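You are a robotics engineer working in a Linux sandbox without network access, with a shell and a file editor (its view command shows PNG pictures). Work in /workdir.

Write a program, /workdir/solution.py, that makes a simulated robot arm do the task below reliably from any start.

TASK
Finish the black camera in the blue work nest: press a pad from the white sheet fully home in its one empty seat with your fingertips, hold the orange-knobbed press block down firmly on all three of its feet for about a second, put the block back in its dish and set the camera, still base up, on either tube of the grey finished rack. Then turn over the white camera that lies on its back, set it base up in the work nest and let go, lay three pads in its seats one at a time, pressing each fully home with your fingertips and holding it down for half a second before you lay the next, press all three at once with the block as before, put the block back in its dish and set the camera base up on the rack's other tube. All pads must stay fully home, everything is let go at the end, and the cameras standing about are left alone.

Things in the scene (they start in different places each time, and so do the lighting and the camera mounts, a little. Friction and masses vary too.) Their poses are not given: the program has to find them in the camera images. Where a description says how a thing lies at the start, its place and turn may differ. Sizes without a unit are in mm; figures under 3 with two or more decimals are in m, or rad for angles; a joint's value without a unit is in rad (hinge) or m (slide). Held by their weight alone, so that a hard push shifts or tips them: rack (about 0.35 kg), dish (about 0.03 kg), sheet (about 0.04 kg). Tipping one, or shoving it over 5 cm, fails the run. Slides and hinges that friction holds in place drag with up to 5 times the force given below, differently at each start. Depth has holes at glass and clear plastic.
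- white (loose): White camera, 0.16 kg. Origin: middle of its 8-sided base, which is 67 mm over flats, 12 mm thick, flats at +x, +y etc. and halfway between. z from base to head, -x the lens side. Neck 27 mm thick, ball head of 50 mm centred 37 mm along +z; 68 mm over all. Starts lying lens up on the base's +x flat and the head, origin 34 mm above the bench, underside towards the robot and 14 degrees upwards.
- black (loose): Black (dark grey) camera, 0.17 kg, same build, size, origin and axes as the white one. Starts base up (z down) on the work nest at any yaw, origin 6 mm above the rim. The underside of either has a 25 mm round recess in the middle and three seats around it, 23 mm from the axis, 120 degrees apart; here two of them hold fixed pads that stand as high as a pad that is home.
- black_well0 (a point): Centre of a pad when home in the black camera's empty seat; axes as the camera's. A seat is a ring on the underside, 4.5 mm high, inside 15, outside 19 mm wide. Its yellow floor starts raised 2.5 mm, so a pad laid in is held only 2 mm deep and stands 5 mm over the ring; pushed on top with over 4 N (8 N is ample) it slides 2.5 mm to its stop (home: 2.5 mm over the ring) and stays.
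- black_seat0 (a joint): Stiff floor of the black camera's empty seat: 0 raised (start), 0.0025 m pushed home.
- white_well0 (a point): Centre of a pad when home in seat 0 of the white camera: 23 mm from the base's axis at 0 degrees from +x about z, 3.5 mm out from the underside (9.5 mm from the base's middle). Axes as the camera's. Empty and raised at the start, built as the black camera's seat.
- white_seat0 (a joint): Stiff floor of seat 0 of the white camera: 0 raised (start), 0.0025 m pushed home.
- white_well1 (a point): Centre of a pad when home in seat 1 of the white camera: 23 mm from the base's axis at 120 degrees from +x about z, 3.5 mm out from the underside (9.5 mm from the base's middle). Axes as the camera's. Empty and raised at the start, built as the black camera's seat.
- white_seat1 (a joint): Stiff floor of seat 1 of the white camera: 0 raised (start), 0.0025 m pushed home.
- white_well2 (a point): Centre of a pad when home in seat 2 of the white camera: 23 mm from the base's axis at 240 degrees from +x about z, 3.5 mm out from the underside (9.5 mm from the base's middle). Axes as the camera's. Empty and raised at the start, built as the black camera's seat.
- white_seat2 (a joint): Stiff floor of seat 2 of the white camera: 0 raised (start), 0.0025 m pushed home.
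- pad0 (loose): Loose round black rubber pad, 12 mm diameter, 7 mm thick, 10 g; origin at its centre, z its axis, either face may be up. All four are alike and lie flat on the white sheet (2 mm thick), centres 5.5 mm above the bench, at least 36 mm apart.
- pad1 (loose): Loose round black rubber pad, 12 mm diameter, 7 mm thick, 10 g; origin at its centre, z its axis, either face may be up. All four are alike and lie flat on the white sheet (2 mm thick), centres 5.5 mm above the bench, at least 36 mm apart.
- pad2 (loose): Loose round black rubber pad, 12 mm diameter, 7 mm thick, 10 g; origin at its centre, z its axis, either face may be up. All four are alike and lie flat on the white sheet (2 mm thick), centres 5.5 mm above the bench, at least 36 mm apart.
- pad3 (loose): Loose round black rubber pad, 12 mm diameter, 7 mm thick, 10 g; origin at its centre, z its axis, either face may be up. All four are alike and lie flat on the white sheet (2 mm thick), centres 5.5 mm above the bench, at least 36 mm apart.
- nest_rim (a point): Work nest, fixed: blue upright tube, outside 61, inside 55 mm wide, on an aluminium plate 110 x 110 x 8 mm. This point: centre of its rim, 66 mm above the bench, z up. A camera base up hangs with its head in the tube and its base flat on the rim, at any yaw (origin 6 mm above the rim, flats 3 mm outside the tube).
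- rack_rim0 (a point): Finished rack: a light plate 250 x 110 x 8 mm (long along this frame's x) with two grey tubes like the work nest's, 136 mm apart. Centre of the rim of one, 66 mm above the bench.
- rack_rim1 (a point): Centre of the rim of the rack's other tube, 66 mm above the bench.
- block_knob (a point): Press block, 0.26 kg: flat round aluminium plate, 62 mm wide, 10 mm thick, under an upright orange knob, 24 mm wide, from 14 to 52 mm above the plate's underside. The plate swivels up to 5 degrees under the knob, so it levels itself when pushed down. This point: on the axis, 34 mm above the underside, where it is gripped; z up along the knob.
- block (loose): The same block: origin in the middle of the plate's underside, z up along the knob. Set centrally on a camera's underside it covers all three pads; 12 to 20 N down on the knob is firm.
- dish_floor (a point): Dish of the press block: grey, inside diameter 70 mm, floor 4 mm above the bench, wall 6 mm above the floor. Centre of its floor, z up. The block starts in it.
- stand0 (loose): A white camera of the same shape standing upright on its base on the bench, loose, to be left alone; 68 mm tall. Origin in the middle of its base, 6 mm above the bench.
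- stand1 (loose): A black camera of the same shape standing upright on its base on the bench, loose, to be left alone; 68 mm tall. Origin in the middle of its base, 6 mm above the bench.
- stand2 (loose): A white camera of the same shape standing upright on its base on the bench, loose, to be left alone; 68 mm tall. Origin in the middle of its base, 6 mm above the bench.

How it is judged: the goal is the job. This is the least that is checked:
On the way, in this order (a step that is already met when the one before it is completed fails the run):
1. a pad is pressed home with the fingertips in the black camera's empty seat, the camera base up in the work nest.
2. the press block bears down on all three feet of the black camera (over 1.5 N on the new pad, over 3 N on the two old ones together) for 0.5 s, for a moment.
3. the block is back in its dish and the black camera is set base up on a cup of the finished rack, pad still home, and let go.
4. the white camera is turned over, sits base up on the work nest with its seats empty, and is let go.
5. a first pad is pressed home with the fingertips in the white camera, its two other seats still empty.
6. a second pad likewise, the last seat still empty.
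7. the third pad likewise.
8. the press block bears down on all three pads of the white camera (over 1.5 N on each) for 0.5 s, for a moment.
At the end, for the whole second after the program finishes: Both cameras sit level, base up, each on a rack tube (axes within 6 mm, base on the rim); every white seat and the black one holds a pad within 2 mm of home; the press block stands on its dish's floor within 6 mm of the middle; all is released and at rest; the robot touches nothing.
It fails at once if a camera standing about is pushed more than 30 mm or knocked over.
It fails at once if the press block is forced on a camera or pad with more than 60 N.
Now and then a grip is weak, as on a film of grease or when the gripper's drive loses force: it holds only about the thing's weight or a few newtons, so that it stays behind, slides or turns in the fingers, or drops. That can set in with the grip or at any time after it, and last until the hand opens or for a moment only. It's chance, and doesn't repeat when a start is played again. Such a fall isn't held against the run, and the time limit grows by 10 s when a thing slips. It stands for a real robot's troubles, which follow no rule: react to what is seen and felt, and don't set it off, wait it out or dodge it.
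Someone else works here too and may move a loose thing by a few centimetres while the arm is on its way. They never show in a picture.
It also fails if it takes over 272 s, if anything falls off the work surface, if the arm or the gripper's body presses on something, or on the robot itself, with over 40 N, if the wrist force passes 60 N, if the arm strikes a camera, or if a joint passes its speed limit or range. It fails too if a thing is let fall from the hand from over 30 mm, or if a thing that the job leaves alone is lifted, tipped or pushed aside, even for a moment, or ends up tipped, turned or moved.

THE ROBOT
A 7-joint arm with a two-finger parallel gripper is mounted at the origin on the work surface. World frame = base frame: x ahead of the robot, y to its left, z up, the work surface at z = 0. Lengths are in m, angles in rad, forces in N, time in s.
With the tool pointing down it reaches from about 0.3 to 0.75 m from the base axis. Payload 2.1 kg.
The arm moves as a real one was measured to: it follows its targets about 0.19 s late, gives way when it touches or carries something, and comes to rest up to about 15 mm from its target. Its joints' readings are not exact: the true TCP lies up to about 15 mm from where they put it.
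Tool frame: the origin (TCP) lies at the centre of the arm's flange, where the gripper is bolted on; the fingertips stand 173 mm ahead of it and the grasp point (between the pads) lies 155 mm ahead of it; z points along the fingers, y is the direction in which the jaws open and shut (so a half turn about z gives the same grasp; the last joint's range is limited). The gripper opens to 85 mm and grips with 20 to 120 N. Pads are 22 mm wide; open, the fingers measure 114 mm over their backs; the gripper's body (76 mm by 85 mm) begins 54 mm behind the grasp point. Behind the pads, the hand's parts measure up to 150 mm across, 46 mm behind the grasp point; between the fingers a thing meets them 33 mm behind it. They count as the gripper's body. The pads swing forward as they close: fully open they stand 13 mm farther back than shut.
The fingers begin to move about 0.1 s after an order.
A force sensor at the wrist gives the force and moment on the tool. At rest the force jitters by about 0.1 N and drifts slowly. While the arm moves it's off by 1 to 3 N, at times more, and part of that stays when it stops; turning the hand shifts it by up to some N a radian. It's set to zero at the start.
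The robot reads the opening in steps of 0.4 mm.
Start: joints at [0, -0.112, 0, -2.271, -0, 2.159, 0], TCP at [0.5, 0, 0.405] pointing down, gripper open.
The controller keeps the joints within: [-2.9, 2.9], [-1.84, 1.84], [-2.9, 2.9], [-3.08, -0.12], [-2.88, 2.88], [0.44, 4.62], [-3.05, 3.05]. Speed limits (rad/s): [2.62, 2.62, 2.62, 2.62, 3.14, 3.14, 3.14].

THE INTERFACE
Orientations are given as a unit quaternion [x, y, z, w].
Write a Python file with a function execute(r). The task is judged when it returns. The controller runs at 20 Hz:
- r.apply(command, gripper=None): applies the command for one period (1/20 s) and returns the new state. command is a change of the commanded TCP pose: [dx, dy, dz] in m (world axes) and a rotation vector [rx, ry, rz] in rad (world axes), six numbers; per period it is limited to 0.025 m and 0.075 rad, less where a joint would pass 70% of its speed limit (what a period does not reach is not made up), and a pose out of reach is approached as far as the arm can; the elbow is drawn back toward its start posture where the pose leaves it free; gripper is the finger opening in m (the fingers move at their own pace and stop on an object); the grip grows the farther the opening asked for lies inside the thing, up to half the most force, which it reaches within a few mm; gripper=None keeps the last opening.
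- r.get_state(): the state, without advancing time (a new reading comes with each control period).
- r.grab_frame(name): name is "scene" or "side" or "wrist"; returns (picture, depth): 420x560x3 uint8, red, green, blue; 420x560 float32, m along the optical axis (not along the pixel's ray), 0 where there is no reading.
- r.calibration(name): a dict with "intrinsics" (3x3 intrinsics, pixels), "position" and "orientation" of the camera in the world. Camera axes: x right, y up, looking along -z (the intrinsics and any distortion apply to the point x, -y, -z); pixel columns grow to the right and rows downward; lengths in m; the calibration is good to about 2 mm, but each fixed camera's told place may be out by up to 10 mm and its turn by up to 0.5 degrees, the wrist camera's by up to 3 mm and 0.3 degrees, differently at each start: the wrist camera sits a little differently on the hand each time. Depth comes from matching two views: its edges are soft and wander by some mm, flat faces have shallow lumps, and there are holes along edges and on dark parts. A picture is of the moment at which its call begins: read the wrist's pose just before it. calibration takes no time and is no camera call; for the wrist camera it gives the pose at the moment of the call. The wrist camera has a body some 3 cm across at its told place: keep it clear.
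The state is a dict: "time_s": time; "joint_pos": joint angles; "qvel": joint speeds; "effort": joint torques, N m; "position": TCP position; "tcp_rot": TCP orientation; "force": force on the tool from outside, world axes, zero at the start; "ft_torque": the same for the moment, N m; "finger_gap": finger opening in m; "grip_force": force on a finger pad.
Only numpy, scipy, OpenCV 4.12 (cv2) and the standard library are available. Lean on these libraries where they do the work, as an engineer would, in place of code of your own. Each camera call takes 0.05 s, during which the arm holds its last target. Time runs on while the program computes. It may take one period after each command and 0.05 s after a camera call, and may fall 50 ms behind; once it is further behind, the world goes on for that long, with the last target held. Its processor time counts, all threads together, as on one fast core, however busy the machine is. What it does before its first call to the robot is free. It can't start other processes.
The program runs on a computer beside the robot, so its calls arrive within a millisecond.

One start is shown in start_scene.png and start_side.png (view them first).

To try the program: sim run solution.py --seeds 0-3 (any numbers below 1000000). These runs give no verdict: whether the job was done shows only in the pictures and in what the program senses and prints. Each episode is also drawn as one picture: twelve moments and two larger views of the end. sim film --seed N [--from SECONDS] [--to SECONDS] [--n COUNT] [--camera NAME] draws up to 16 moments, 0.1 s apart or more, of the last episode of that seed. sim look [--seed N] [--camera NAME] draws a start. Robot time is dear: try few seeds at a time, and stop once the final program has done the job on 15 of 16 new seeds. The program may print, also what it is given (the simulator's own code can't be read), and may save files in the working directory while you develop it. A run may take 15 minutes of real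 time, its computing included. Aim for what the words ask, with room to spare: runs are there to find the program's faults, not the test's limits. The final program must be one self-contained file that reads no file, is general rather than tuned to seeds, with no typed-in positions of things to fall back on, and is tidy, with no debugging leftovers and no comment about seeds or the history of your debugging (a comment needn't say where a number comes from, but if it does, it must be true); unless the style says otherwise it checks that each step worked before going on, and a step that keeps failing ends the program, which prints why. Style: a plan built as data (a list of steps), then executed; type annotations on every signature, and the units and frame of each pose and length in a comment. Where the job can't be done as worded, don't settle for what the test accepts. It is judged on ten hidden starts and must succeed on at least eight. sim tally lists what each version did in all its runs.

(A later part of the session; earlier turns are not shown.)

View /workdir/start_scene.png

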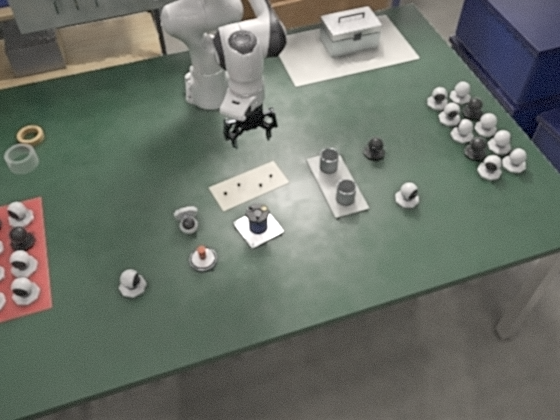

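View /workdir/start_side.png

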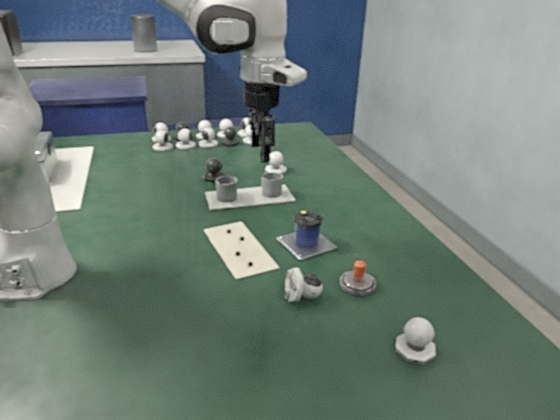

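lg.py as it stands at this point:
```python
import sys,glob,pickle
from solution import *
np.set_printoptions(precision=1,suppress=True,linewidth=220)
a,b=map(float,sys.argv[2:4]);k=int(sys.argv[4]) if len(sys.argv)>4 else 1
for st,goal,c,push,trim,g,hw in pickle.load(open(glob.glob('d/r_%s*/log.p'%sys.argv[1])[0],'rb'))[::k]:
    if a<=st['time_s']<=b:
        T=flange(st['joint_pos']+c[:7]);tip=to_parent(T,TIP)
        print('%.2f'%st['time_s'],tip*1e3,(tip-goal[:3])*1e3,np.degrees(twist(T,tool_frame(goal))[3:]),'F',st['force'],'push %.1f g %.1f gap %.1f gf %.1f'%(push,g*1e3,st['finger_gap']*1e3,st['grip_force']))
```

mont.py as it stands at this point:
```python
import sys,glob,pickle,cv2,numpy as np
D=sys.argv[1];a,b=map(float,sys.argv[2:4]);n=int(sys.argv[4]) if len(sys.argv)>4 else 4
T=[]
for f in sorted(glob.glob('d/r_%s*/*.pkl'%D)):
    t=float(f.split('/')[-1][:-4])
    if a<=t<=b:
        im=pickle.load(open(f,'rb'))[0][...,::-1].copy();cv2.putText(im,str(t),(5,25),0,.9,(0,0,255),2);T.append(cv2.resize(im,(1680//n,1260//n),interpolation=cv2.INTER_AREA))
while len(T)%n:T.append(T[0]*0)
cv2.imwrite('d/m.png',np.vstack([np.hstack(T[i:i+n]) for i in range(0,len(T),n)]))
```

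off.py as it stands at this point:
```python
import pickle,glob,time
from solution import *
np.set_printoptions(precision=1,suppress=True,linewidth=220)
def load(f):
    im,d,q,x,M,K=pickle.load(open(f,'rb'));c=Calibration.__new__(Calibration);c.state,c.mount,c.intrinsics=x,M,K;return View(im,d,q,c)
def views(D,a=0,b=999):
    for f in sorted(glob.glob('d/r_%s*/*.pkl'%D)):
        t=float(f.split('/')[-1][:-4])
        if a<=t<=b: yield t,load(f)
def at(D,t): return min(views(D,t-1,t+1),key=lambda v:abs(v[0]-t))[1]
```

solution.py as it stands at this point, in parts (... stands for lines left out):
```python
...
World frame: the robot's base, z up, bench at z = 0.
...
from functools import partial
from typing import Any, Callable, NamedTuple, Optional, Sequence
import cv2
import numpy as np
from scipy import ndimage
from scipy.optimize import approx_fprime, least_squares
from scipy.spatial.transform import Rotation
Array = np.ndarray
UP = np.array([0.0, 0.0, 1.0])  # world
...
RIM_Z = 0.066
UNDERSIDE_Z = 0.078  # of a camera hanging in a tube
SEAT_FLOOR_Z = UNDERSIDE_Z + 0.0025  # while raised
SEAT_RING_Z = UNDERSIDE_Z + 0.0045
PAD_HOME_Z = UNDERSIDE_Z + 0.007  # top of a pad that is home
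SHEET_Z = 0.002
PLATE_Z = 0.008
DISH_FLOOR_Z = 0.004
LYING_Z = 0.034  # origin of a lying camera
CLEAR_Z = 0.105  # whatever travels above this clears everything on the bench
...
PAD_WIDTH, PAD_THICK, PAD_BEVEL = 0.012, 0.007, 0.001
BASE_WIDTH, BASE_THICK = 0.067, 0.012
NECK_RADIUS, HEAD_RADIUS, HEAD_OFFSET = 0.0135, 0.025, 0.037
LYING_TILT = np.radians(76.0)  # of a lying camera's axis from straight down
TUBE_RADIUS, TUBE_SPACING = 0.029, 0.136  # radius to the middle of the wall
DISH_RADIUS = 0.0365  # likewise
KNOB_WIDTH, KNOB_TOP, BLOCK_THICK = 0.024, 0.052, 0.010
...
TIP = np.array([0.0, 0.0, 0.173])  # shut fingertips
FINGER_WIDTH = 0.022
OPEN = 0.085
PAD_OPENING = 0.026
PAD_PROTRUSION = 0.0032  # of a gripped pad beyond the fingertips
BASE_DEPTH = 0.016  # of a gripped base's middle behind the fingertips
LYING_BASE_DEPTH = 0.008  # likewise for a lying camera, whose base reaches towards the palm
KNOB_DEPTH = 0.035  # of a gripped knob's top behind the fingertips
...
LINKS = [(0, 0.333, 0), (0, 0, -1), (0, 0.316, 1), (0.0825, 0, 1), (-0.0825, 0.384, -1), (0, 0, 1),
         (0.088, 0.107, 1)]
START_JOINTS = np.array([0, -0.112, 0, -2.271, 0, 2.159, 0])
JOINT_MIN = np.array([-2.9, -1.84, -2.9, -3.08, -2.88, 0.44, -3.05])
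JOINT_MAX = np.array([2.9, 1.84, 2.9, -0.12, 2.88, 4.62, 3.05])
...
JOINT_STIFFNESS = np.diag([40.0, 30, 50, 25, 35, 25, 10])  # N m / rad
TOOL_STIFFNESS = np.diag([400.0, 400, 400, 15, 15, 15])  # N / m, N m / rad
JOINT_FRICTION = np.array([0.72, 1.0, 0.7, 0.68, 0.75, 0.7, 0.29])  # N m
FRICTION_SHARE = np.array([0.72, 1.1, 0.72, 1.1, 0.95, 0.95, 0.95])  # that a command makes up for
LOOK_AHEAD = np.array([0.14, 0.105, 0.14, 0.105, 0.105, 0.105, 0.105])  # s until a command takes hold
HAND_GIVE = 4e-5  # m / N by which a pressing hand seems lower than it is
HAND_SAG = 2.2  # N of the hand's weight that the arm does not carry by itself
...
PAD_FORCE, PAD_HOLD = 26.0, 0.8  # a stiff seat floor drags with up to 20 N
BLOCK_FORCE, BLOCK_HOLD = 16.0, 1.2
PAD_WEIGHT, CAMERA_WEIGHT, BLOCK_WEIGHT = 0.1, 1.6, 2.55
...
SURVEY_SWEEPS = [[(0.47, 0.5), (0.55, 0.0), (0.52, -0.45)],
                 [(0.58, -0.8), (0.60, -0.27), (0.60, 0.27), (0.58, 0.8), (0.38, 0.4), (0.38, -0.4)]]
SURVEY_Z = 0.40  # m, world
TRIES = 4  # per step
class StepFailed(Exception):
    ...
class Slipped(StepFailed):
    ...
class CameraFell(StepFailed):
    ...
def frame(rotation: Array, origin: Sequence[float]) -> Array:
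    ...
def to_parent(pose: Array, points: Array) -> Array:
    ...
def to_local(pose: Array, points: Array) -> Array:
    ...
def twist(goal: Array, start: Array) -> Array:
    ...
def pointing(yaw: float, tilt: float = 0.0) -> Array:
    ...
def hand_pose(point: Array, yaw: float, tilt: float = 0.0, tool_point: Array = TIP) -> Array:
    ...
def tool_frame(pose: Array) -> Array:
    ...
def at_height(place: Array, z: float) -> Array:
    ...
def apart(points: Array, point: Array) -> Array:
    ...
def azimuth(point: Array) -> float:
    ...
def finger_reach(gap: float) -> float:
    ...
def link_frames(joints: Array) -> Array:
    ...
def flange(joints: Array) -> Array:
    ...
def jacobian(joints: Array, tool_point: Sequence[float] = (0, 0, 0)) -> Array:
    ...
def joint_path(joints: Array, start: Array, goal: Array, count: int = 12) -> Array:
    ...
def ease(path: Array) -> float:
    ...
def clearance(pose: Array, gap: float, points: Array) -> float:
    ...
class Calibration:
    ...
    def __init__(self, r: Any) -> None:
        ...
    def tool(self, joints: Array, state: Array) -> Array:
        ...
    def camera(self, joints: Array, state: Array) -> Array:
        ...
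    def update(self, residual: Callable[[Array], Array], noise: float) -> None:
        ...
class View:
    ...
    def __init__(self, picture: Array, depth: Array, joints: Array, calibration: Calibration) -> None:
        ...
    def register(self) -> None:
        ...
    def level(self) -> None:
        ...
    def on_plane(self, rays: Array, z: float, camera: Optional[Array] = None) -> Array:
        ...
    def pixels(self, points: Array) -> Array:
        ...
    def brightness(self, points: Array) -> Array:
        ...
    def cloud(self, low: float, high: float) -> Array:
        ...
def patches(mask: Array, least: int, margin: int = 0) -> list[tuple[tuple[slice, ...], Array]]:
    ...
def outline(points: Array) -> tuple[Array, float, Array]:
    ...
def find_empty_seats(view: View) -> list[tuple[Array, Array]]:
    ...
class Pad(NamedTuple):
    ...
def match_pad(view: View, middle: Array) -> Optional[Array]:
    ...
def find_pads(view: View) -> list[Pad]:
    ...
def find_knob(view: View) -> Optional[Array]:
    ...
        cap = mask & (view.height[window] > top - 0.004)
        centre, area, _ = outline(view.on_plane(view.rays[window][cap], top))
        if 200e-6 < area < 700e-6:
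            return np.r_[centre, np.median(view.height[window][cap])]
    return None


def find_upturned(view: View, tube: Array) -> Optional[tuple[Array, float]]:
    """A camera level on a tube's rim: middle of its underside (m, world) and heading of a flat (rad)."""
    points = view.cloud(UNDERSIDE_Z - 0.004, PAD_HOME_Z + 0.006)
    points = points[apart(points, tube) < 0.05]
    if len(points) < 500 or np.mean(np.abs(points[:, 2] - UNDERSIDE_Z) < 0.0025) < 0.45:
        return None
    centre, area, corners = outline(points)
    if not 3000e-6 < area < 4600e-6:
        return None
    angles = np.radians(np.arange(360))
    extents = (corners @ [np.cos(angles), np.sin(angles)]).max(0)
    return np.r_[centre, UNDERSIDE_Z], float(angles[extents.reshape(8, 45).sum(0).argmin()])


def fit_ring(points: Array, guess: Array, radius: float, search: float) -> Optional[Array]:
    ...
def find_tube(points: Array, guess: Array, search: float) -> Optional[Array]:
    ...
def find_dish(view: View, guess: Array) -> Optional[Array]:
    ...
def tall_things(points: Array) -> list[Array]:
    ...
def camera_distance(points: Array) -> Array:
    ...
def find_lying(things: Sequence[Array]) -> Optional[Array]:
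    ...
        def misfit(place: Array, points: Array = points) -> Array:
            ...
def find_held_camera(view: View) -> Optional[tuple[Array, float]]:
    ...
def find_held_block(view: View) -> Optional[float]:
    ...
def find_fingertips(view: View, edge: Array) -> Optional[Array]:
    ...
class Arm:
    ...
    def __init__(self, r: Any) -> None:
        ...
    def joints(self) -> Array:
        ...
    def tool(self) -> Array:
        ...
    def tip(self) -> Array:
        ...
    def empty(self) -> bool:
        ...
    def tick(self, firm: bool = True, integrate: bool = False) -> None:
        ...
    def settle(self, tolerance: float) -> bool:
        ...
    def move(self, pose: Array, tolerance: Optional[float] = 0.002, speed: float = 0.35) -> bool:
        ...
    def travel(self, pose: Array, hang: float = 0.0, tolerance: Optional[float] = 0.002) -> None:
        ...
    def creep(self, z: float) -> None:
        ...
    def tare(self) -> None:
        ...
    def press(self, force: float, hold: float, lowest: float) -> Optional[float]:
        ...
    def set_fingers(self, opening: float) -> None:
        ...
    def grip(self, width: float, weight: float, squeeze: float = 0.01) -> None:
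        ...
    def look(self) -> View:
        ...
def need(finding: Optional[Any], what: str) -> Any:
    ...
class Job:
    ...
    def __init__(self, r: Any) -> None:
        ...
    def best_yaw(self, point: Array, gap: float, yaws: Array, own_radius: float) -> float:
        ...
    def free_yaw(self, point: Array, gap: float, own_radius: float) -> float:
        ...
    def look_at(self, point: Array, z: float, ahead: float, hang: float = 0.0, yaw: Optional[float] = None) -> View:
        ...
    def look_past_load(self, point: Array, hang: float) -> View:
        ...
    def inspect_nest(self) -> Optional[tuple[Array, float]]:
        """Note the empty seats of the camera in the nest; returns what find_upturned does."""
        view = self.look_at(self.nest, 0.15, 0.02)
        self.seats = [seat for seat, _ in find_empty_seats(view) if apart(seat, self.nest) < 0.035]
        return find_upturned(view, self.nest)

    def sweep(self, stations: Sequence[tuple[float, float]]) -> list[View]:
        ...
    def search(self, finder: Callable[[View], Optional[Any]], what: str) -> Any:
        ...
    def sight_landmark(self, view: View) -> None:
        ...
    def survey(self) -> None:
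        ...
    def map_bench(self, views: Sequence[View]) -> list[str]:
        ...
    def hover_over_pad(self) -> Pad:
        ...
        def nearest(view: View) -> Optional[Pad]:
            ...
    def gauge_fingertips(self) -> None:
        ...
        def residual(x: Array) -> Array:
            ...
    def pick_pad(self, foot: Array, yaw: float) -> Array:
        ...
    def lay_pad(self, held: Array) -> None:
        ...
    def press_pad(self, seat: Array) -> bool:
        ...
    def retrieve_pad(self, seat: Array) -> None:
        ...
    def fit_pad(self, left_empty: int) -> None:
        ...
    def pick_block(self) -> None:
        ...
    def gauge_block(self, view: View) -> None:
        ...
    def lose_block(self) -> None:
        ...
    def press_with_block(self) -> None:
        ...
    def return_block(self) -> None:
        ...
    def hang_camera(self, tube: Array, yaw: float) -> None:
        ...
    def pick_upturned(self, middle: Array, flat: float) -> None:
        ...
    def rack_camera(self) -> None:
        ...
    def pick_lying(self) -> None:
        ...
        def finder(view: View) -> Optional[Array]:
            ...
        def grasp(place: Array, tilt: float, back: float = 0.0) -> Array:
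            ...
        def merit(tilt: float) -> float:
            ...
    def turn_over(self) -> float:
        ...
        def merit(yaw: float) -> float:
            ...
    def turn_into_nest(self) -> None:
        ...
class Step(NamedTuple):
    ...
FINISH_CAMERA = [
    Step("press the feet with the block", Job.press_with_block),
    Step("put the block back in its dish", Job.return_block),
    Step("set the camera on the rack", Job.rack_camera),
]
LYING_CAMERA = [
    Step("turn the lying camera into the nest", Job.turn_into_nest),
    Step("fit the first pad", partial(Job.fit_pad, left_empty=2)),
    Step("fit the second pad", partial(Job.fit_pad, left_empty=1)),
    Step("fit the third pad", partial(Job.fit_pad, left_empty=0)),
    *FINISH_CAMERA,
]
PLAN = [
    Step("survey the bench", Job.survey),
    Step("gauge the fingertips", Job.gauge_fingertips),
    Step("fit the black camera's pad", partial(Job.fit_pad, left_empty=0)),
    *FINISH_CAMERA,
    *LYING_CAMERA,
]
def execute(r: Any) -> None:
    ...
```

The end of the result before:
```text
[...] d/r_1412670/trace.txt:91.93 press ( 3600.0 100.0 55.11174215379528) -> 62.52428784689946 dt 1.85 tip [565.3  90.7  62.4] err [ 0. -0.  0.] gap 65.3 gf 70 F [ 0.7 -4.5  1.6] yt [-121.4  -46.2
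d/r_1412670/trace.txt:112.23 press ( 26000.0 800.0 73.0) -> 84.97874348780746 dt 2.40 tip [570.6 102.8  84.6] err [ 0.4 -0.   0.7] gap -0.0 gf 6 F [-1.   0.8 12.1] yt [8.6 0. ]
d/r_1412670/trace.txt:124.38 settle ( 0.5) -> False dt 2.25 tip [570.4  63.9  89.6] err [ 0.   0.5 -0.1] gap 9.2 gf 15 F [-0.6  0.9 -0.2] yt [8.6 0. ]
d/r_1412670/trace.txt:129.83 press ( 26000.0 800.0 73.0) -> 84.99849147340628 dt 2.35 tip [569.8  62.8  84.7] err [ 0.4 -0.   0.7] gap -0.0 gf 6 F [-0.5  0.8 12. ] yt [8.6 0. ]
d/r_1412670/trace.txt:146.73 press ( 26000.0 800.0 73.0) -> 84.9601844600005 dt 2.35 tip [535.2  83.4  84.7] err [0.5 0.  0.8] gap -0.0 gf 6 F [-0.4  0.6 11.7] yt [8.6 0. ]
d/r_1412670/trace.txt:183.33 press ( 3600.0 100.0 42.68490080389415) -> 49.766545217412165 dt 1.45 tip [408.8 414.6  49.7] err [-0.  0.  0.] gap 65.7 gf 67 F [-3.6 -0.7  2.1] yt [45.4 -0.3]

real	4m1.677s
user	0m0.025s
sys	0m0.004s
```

```bash
cd /workdir; python3 lg.py 1394 64 71 3 | cut -c1-140; python3 lg.py 1412 87 93 4 | cut -c1-140; grep -h "find_knob\|find_dish\|find_held\|find_lying\|find_tube" d/r_1396*/trace.txt d/r_1399*/trace.txt| awk '$1>8' | cut -c1-140; python3 mont.py 1396 30 104 5
```

View /workdir/d/m.png

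View /workdir/pics/film_18_2.png

```text
64.09 [695.6 167.8 128.5] [-3.1  3.1  1.6] [-0.4 -0.1  8.8] F [-0.1 -0.6 -1.7] push 0.0 g 57.0 gap 66.0 gf 43.9
64.24 [697.6 164.3 127. ] [-2.6  2.3  1.3] [-0.4 -0.2  7.5] F [-0.3  0.1 -1.8] push 0.0 g 57.0 gap 66.0 gf 43.9
64.39 [699.3 161.3 125.7] [-2.   1.3  0.9] [-0.4 -0.2  5.9] F [ 0.1 -0.5 -1.8] push 0.0 g 57.0 gap 66.0 gf 43.9
64.54 [700.6 159.4 124.8] [-1.4  0.6  0.4] [-0.5 -0.3  4. ] F [-0.4 -0.6 -1.8] push 0.0 g 57.0 gap 66.0 gf 43.9
64.69 [701.1 159.5 124.1] [-1.   0.9 -0.1] [-0.3 -0.2  2. ] F [-0.  -0.  -1.6] push 0.0 g 57.0 gap 66.0 gf 43.9
64.89 [701.3 159.2 124. ] [-0.8  0.6  0.6] [-0.3 -0.3  1.2] F [ 0.2 -0.3 -1.5] push 0.0 g 57.0 gap 66.0 gf 43.9
65.04 [701.3 159.  123.5] [-0.7  0.4  8.4] [-0.4 -0.5  1. ] F [-0.2 -0.1 -1. ] push 0.0 g 57.0 gap 66.0 gf 43.9
65.19 [700.7 158.7 118.8] [-1.3  0.   9.6] [-0.3 -0.4  0.9] F [-0.8  0.7 -2.1] push 0.0 g 57.0 gap 66.0 gf 43.9
65.34 [700.1 157.9 110.8] [-1.9 -0.8  1.6] [-0.4  0.1  0.8] F [-0.6 -0.2 -2.2] push 0.0 g 57.0 gap 66.0 gf 43.9
65.49 [700.1 158.6 107.5] [-1.9 -0.  -1.7] [-0.4  0.3  0.8] F [-0.3 -0.3 -2.2] push 0.0 g 57.0 gap 66.0 gf 43.9
65.64 [701.4 158.3 108.8] [-0.6 -0.3 -0.4] [-0.5  0.1  0.9] F [ 0.1 -0.3 -1.6] push 0.0 g 57.0 gap 66.0 gf 43.9
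65.79 [701.4 159.  108.8] [-0.6  0.4 -0.4] [-0.4  0.1  0.8] F [-0.3  0.4 -1.8] push 0.0 g 57.0 gap 66.0 gf 43.9
65.94 [701.7 157.9 108.7] [-0.3 -0.7 -0.5] [-0.5  0.1  0.7] F [ 0.3  0.  -2. ] push 0.0 g 57.0 gap 66.0 gf 43.9
66.09 [701.6 158.7 108.6] [-0.4  0.1 -0.6] [-0.4  0.2  0.7] F [ 0.5  0.4 -2.2] push 0.0 g 57.0 gap 66.0 gf 43.9
66.24 [701.9 157.8 108.8] [-0.1 -0.8 -0.4] [-0.5  0.1  0.7] F [ 0.   0.2 -2. ] push 0.0 g 57.0 gap 66.0 gf 43.9
66.39 [701.8 158.5 108.6] [-0.2 -0.1 -0.6] [-0.4  0.1  0.7] F [-0.3 -0.4 -1.6] push 0.0 g 57.0 gap 66.0 gf 43.9
66.54 [701.9 157.8 108.6] [-0.1 -0.9 -0.6] [-0.5  0.1  0.7] F [-0.3  0.  -1.7] push 0.0 g 57.0 gap 66.0 gf 43.9
66.69 [701.6 158.7 108.4] [-0.4  0.1  1. ] [-0.4  0.2  0.7] F [-0.   0.3 -2.4] push 0.0 g 57.0 gap 66.0 gf 43.9
66.84 [702.1 158.1 108. ] [ 0.1 -0.5  5.5] [-0.5  0.1  0.7] F [-0.7  0.4 -1.4] push 0.0 g 57.0 gap 66.0 gf 43.9
66.99 [702.4 158.8 104.8] [0.4 0.1 9.3] [-0.3  0.   0.7] F [-0.3  0.2 -1.5] push 0.0 g 57.0 gap 66.0 gf 43.9
67.14 [702.3 158.1  98.2] [ 0.3 -0.5 11. ] [-0.4  0.   0.7] F [ 0.1 -0.3 -1.4] push 0.0 g 57.0 gap 66.0 gf 43.9
67.29 [702.1 159.1  90.9] [ 0.1  0.4 12.7] [-0.3  0.1  0.8] F [-0.3 -0.  -0.4] push 0.0 g 57.0 gap 66.0 gf 43.1
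67.44 [701.4 158.7  82.2] [-0.6  0.1 12.7] [-0.4  0.1  0.8] F [-1.4  0.  -1.9] push 0.0 g 57.0 gap 66.0 gf 43.1
67.59 [701.6 159.2  72.3] [-0.4  0.6 10.4] [-0.3  0.2  0.8] F [-0.8  0.4 -1.4] push 0.0 g 57.0 gap 66.0 gf 43.0
67.74 [701.6 158.7  63.3] [-0.4  0.1  7. ] [-0.4  0.2  0.8] F [-0.9 -0.3 -1.3] push 0.0 g 57.0 gap 66.0 gf 43.0
67.89 [701.6 159.   56.8] [-0.4  0.3  3.4] [-0.3  0.3  0.8] F [-0.3  0.  -1.3] push 0.0 g 57.0 gap 66.0 gf 43.0
68.04 [701.6 158.6  53.7] [-0.4  0.   0.5] [-0.4  0.3  0.8] F [-0.4 -0.  -2.2] push 0.0 g 57.0 gap 66.0 gf 43.0
68.19 [701.6 158.7  53.5] [-0.4  0.1  1.4] [-0.3  0.3  0.7] F [-0.2 -0.2 -1.7] push 0.0 g 57.0 gap 66.0 gf 43.0
68.34 [701.8 159.   53.1] [-0.2  0.4  2.4] [-0.3  0.2  0.7] F [-0.2 -0.3 -1.4] push 0.0 g 57.0 gap 66.0 gf 43.0
68.49 [701.8 158.8  51.7] [-0.2  0.2  2.5] [-0.3  0.2  0.8] F [-0.4  0.3 -1.4] push 0.0 g 57.0 gap 66.0 gf 43.0
68.64 [701.8 158.8  49.9] [-0.2  0.2  2.3] [-0.3  0.2  0.7] F [-0.2  0.4 -1.5] push 0.0 g 57.0 gap 66.0 gf 43.0
68.79 [702.2 158.6  49.7] [0.2 0.  0. ] [-0.3  0.1  0.7] F [-0.7  0.5  0.3] push 0.4 g 57.0 gap 66.0 gf 43.1
68.94 [702.2 158.6  49.8] [0.2 0.  0. ] [-0.3  0.1  0.7] F [-0.4 -0.3  0.2] push 1.4 g 57.0 gap 66.0 gf 43.2
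69.09 [702.2 158.7  49.7] [ 0.1  0.  -0. ] [-0.3  0.1  0.7] F [-0.5 -0.2 -0. ] push 2.5 g 57.0 gap 66.0 gf 43.2
69.24 [702.2 158.7  49.7] [0.2 0.1 0. ] [-0.3  0.1  0.7] F [-0.5 -0.   0.3] push 3.6 g 57.0 gap 66.0 gf 43.2
69.39 [702.1 158.6  49.6] [ 0.1 -0.  -0. ] [-0.3  0.2  0.7] F [-0.3 -0.2  1.2] push 4.5 g 57.0 gap 66.0 gf 43.2
69.54 [702.  158.6  49.6] [ 0. -0. -0.] [-0.3  0.2  0.7] F [ 0.1 -0.1  1.9] push 5.0 g 57.0 gap 66.0 gf 43.3
69.69 [702.  158.7  49.6] [0.  0.1 0. ] [-0.3  0.2  0.7] F [-0.2  0.2  1.9] push 1.3 g 57.0 gap 66.0 gf 43.3
69.89 [702.1 158.6  49.7] [0.1 0.  0.1] [-0.3  0.2  0.7] F [-0.3 -0.4  0.5] push 0.0 g 85.0 gap 66.0 gf 43.2
70.04 [702.1 158.7  49.6] [0.  0.1 0. ] [-0.3  0.2  0.7] F [-0.2 -0.3  0.3] push 0.0 g 85.0 gap 78.5 gf 0.0
70.19 [702.1 158.7  49.6] [0.  0.1 0. ] [-0.3  0.2  0.7] F [-0.3 -0.1  0.4] push 0.0 g 85.0 gap 84.8 gf 0.0
70.34 [702.  158.8  49.6] [-0.   0.2 -2. ] [-0.2  0.2  0.7] F [-0.  0.  0.] push 0.0 g 85.0 gap 84.8 gf 0.0
70.49 [702.4 158.5  50.5] [  0.3  -0.1 -10.4] [-0.2  0.1  0.7] F [-0.2  0.2 -0.4] push 0.0 g 85.0 gap 84.8 gf 0.0
70.64 [704.  158.   56.3] [  1.7  -0.6 -18.3] [-0.3 -0.3  0.6] F [-0.3 -0.8 -0.8] push 0.0 g 85.0 gap 84.8 gf 0.0
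70.79 [704.1 158.9  68.6] [  1.7   0.3 -20.9] [-0.2 -0.4  0.6] F [-0.5  0.2  0.3] push 0.0 g 85.0 gap 84.8 gf 0.0
70.94 [703.7 158.3  84.8] [  1.2  -0.2 -17.2] [-0.3 -0.4  0.6] F [-0.3 -0.8 -0. ] push 0.0 g 85.0 gap 84.8 gf 0.0
87.03 [563.   90.3 135.5] [-1.4 -1.  -1.7] [0.3 0.6 0.1] F [ 1.4 -4.8 -2. ] push 0.0 g 57.0 gap 65.3 gf 69.3
87.23 [563.8  92.  136.6] [-0.6  0.7 -0.6] [0.2 0.5 0.2] F [ 1.9 -3.8 -1.9] push 0.0 g 57.0 gap 65.3 gf 69.3
87.48 [564.2  89.8 136.3] [-0.2 -1.5  5.1] [ 0.2  0.5 -0. ] F [ 1.4 -4.5 -2. ] push 0.0 g 57.0 gap 65.3 gf 69.3
87.68 [564.2  92.3 131.4] [-0.2  1.   9.3] [0.3 0.3 0. ] F [ 2.2 -3.8 -1.5] push 0.0 g 57.0 gap 65.3 gf 69.3
87.88 [563.3  90.3 121.2] [-1.  -1.  -0.9] [0.3 0.6 0. ] F [ 1.7 -4.8 -2.7] push 0.0 g 57.0 gap 65.3 gf 69.3
88.08 [563.4  91.6 121.4] [-0.9  0.3 -0.7] [0.3 0.5 0.1] F [ 1.8 -4.3 -2. ] push 0.0 g 57.0 gap 65.3 gf 69.3
88.28 [564.2  90.5 121.8] [-0.1 -0.7 -0.3] [0.3 0.4 0. ] F [ 2.1 -4.6 -2.4] push 0.0 g 57.0 gap 65.3 gf 69.3
88.48 [564.2  91.  121.8] [-0.1 -0.2 -0.3] [0.3 0.4 0.1] F [ 1.3 -3.9 -1.8] push 0.0 g 57.0 gap 65.3 gf 69.3
88.68 [564.2  91.2 121.7] [-0.1 -0.   2.5] [0.3 0.4 0.1] F [ 1.8 -4.3 -1.9] push 0.0 g 57.0 gap 65.3 gf 69.3
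88.88 [564.2  91.2 119. ] [-0.2 -0.   7.3] [0.4 0.4 0. ] F [ 1.6 -4.5 -1.8] push 0.0 g 57.0 gap 65.3 gf 69.3
89.08 [564.   91.4 111.2] [-0.4  0.1  9.9] [0.3 0.3 0. ] F [ 1.6 -4.1 -2. ] push 0.0 g 57.0 gap 65.3 gf 69.3
89.28 [563.6  90.8 100.5] [-0.8 -0.4 10.7] [0.3 0.3 0. ] F [ 1.9 -5.  -1.8] push 0.0 g 57.0 gap 65.3 gf 69.3
89.48 [563.4  91.2  88.7] [-1.  -0.   9.7] [0.3 0.4 0. ] F [ 1.2 -3.6 -1.7] push 0.0 g 57.0 gap 65.3 gf 69.3
89.68 [563.4  90.9  77.6] [-1.  -0.3  7.1] [0.3 0.4 0. ] F [ 1.7 -4.3 -2. ] push 0.0 g 57.0 gap 65.3 gf 69.3
89.88 [563.6  90.9  69. ] [-0.8 -0.3  2.7] [0.3 0.4 0.1] F [ 2.  -4.8 -1.9] push 0.0 g 57.0 gap 65.3 gf 69.3
90.08 [563.7  91.   65.9] [-0.7 -0.2 -0.2] [0.3 0.5 0.1] F [ 1.5 -4.2 -1.9] push 0.0 g 57.0 gap 65.3 gf 69.3
90.28 [564.2  90.9  65.6] [-0.2 -0.3  1.5] [0.3 0.4 0.1] F [ 1.7 -4.1 -1.9] push 0.0 g 57.0 gap 65.3 gf 69.3
90.48 [563.9  90.8  63.3] [-0.5 -0.4  1.2] [0.3 0.4 0.1] F [ 1.1 -4.6 -2.4] push 0.0 g 57.0 gap 65.3 gf 69.3
90.68 [564.9  90.7  62.5] [ 0.6 -0.5  2.4] [0.3 0.3 0.1] F [ 1.  -3.9 -0.4] push 0.0 g 57.0 gap 65.3 gf 69.4
90.88 [565.2  90.7  62.5] [ 0.9 -0.5  0. ] [0.3 0.2 0. ] F [ 0.8 -4.3 -0.1] push 0.4 g 57.0 gap 65.3 gf 69.5
91.08 [565.4  90.7  62.5] [ 1.  -0.5  0. ] [0.3 0.1 0. ] F [ 1.3 -4.1 -0.4] push 1.8 g 57.0 gap 65.3 gf 69.5
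91.28 [565.3  90.7  62.5] [ 1.  -0.5 -0. ] [0.3 0.1 0. ] F [ 1.2 -3.9 -0.2] push 3.3 g 57.0 gap 65.3 gf 69.5
91.48 [565.3  90.7  62.5] [ 1.  -0.5 -0. ] [0.3 0.1 0. ] F [ 1.7 -4.   0.2] push 4.8 g 57.0 gap 65.3 gf 69.5
91.68 [565.3  90.7  62.4] [ 0.9 -0.5 -0. ] [0.3 0.2 0. ] F [ 1.6 -4.3  1.3] push 5.7 g 57.0 gap 65.3 gf 69.5
91.88 [565.3  90.7  62.4] [ 0. -0.  0.] [0.3 0.2 0. ] F [ 1.6 -4.5  1.7] push 1.5 g 57.0 gap 65.3 gf 69.5
92.13 [565.3  90.8  62.5] [0.1 0.1 0.1] [0.3 0.1 0.1] F [ 0.9 -4.4  0.3] push 0.0 g 85.0 gap 65.3 gf 69.6
92.33 [565.3  90.9  62.5] [0.1 0.1 0.1] [0.3 0.1 0.1] F [ 1.4 -3.9 -0.2] push 0.0 g 85.0 gap 84.8 gf 0.0
92.53 [565.3  90.9  62.5] [ 0.5  0.8 -1.8] [0.3 0.1 0.1] F [ 1.5 -3.8 -0.6] push 0.0 g 85.0 gap 84.8 gf 0.0
92.73 [564.8  90.   63.9] [  2.8   4.6 -13. ] [0.3 0.1 0. ] F [ 1.6 -4.  -1.1] push 0.0 g 85.0 gap 84.8 gf 0.0
92.93 [563.3  84.5  73.9] [  5.2   5.5 -20.6] [-0.2  0.  -0.1] F [ 1.3 -4.5 -1.1] push 0.0 g 85.0 gap 84.8 gf 0.0
32.59 find_knob () -> [ 624.1 -288.5   55.8] dt 0.00 
33.89 find_knob () -> [ 624.  -288.3   55.8] dt 0.00 
38.94 find_held_block () -> 190.3011804882513 dt 0.00 
46.54 find_dish ( [ 624.  -289.1    4. ]) -> [ 625.7 -292.2    4. ] dt 0.00 
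46.54 find_held_block () -> 190.1144519119386 dt 0.00 
55.04 find_knob () -> [ 626.5 -291.8   55.7] dt 0.00 
64.34 find_tube (.. [649.7 283.8  66. ] 60.0) -> [635.7 304.6  66. ] dt 0.00 
64.44 find_held_camera () -> ([ -4.7   0.  150.9] -5.783521798815151) dt 0.00 
68.94 find_held_camera () -> ([ -4.6   0.  150.8] -4.556311317837997) dt 0.00 
74.49 find_held_camera () -> ([ -4.5   0.  150.7] -2.8636341888764005) dt 0.00 
80.49 find_tube (.. [636.8   1.9  66. ] 15.0) -> [634.    2.1  66. ] dt 0.00 
82.39 find_lying ((..)) -> [ 416.6 -256.8   34.   -93.1] dt 0.00 
84.99 find_lying ((..)) -> [ 417.3 -257.8   34.  6197.3] dt 0.00 
88.94 find_held_camera () -> ([  0.2   0.  158.1] -1117.683193289908) dt 0.00 
93.29 find_held_camera () -> ([  0.4   0.  157.7] -1119.18253050497) dt 0.00 
94.19 find_held_camera () -> ([  0.5   0.  157.9] -1118.9760288360076) dt 0.00 
98.39 find_held_camera () -> ([  0.5   0.  158.1] -1118.5824185333981) dt 0.00 
156.39 find_knob () -> [ 626.7 -291.6   55.7] dt 0.00 
157.59 find_knob () -> [ 626.7 -291.2   55.7] dt 0.00 
162.64 find_held_block () -> 190.18658672255705 dt 0.00 
169.79 find_dish ( [ 625.7 -292.2    4. ]) -> [ 627.1 -292.1    4. ] dt 0.00 
169.79 find_held_block () -> 189.85402563220512 dt 0.00 
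178.19 find_knob () -> [ 627.8 -291.5   55.7] dt 0.00 
186.24 find_tube (.. [513.4 276.3  66. ] 60.0) -> [500.7 297.7  66. ] dt 0.00 
186.34 find_held_camera () -> ([ -4.6   0.  150.8] -5.350021701126884) dt 0.00 
188.84 find_held_camera () -> ([ -4.5   0.  150.8] -5.21932413114193) dt 0.00 
193.14 find_held_camera () -> ([ -4.5   0.  150.8] -3.766405838596784) dt 0.00 
29.28 find_knob () -> [698.5 -59.4  55.9] dt 0.00 
31.28 find_knob () -> [699.2 -57.6  55.9] dt 0.00 
36.13 find_held_block () -> 190.29568148713395 dt 0.00 
44.93 find_dish ( [697.7 -62.1   4. ]) -> [700.5 -62.8   4. ] dt 0.00 
44.93 find_held_block () -> 196.30457503747107 dt 0.00 
53.23 find_knob () -> [700.4 -61.8  55.8] dt 0.00 
60.88 find_tube (.. [530.1 246.9  66. ] 60.0) -> [528.2 248.1  66. ] dt 0.00 
60.98 find_held_camera () -> ([ -3.1   0.  151.1] -4.024756299676683) dt 0.00 
62.13 find_held_camera () -> ([ -3.1   0.  151. ] -3.8805295688306884) dt 0.00 
65.68 find_held_camera () -> ([ -3.3   0.  151.1] -6.0508914948975105) dt 0.00 
70.18 find_tube (.. [551.7 -30.3  66. ] 15.0) -> [553.3 -30.2  66. ] dt 0.00 
71.48 find_lying ((.. .. ..)) -> [ 561.8 -165.1   34.     6.2] dt 0.00 
75.67 find_lying ((.. ..)) -> [ 563.  -165.    34.     2.7] dt 0.00 
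80.12 find_held_camera () -> ([ -1.5   0.  158.9] -906.3760264929803) dt 0.00 
83.22 find_held_camera () -> ([ -1.3   0.  158.7] -909.2849488067241) dt 0.00 
84.57 find_held_camera () -> ([ -1.2   0.  158.7] -909.0150136215901) dt 0.00 
89.27 find_held_camera () -> ([ -1.2   0.  158.8] -908.1469842864584) dt 0.00 
141.47 find_knob () -> [701.4 -59.6  55.7] dt 0.00 
143.77 find_knob () -> [702.9 -57.7  55.8] dt 0.00 
148.72 find_held_block () -> 190.36715309672357 dt 0.00 
156.12 find_dish ( [700.5 -62.8   4. ]) -> [702.4 -61.    4. ] dt 0.00 
156.12 find_held_block () -> 188.85880378173144 dt 0.00 
165.07 find_knob () -> [703.9 -60.4  55.7] dt 0.00 
172.77 find_tube (.. [393.8 242.2  66. ] 60.0) -> [392.2 245.1  66. ] dt 0.00 
172.87 find_held_camera () -> ([ -2.9   0.  150.9] -3.48676552614543) dt 0.00 
174.02 find_held_camera () -> ([ -3.   0. 151.] -4.419616586413975) dt 0.00 
177.97 find_held_camera () -> ([ -3.    0.  150.9] -4.522152705359968) dt 0.00
```

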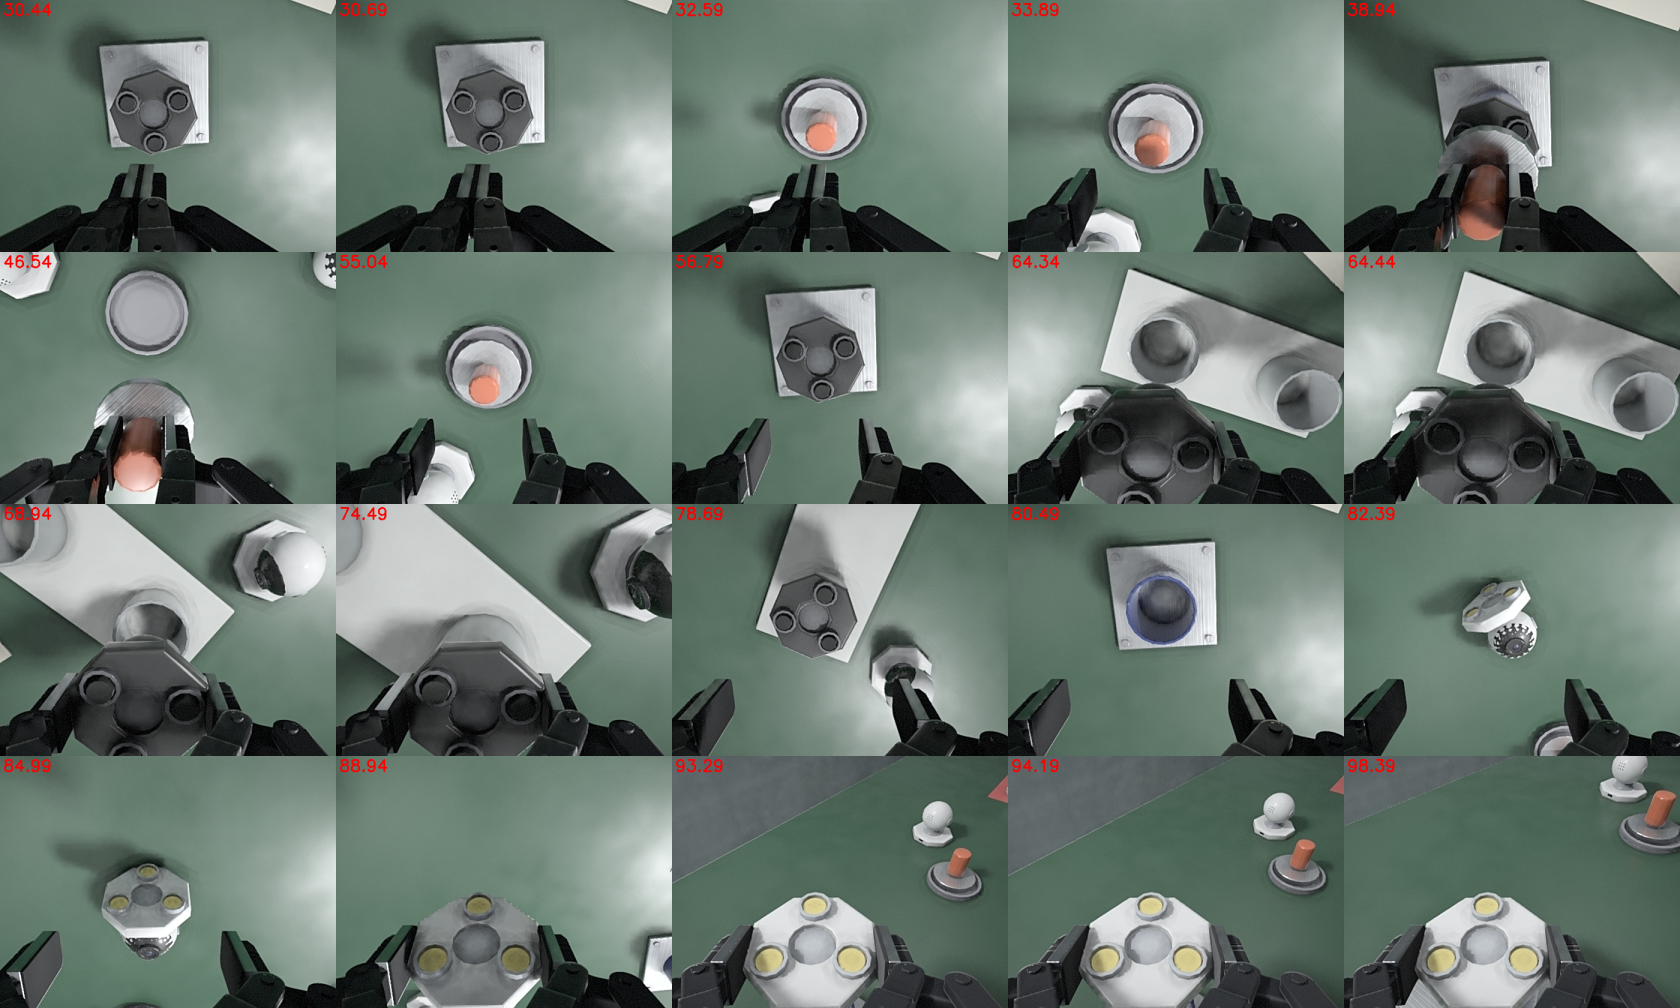

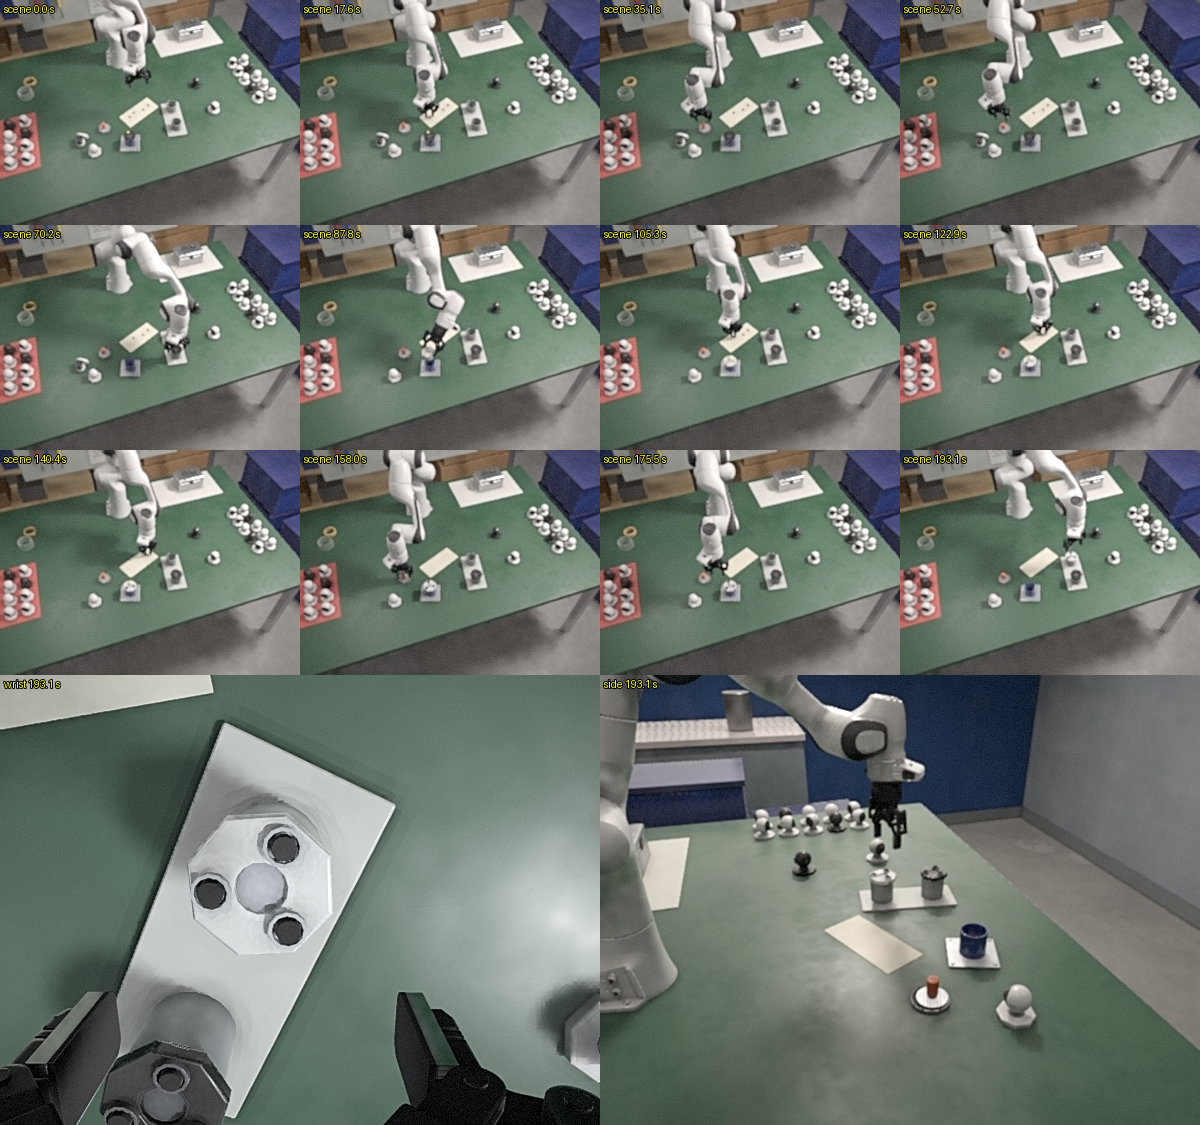

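```bash
cd /workdir; cat > ov.py <<'E'
from off import *
import re,sys
T=[]
def tile(v,c,z,rs,lab):
    s=.00034;o=np.moveaxis(np.mgrid[-140:140,-140:140],0,-1)*s
    g=v.brightness(np.r_[c[:2],z]+np.dstack([o,np.zeros(o.shape[:2])]));g=cv2.cvtColor(((g/255)**.8*255).astype('uint8'),8)
    for r in rs:
        for a in np.arange(0,6.28,.2): cv2.circle(g,(round(140+r/s*np.cos(a)),round(140+r/s*np.sin(a))),1,(0,0,255),-1)
    cv2.putText(g,'%s %s'%(lab,c[:2]*1e3),(2,14),0,.45,(255,0,0));T.append(g)
for D in sys.argv[1:]:
    n=0
    for l in open(glob.glob('d/r_%s*/trace.txt'%D)[0]):
        w=l.split();t=float(w[0])
        if t<8 or w[1] not in('find_dish','find_tube','find_knob','find_upturned') or 'None' in l: continue
        g=np.array(re.findall(r'-?\d+\.\d*',l.split('->')[1])[:3],float)/1e3;v=at(D,t);lab='%s %.0f'%(D,t)
        if w[1]=='find_dish': tile(v,find_dish(v,g),.01,[.035],lab)
        if w[1]=='find_tube': tile(v,find_rim(v,g,.03) if 'find_rim' in globals() else g,.066,[.0275,.0305],lab)
        if w[1]=='find_knob' and t<70: tile(v,find_knob(v),.056,[.012],lab)
        if w[1]=='find_upturned':
            n+=1
            if n%3==2: tile(v,find_upturned(v,g)[0],.078,[.0125,.0335],lab)
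while len(T)%6:T.append(T[0]*0)
cv2.imwrite('d/m.png',np.vstack([np.hstack(T[i:i+6]) for i in range(0,len(T),6)]))
E
python3 ov.py 1396 1399 1412
```

View /workdir/d/m.png

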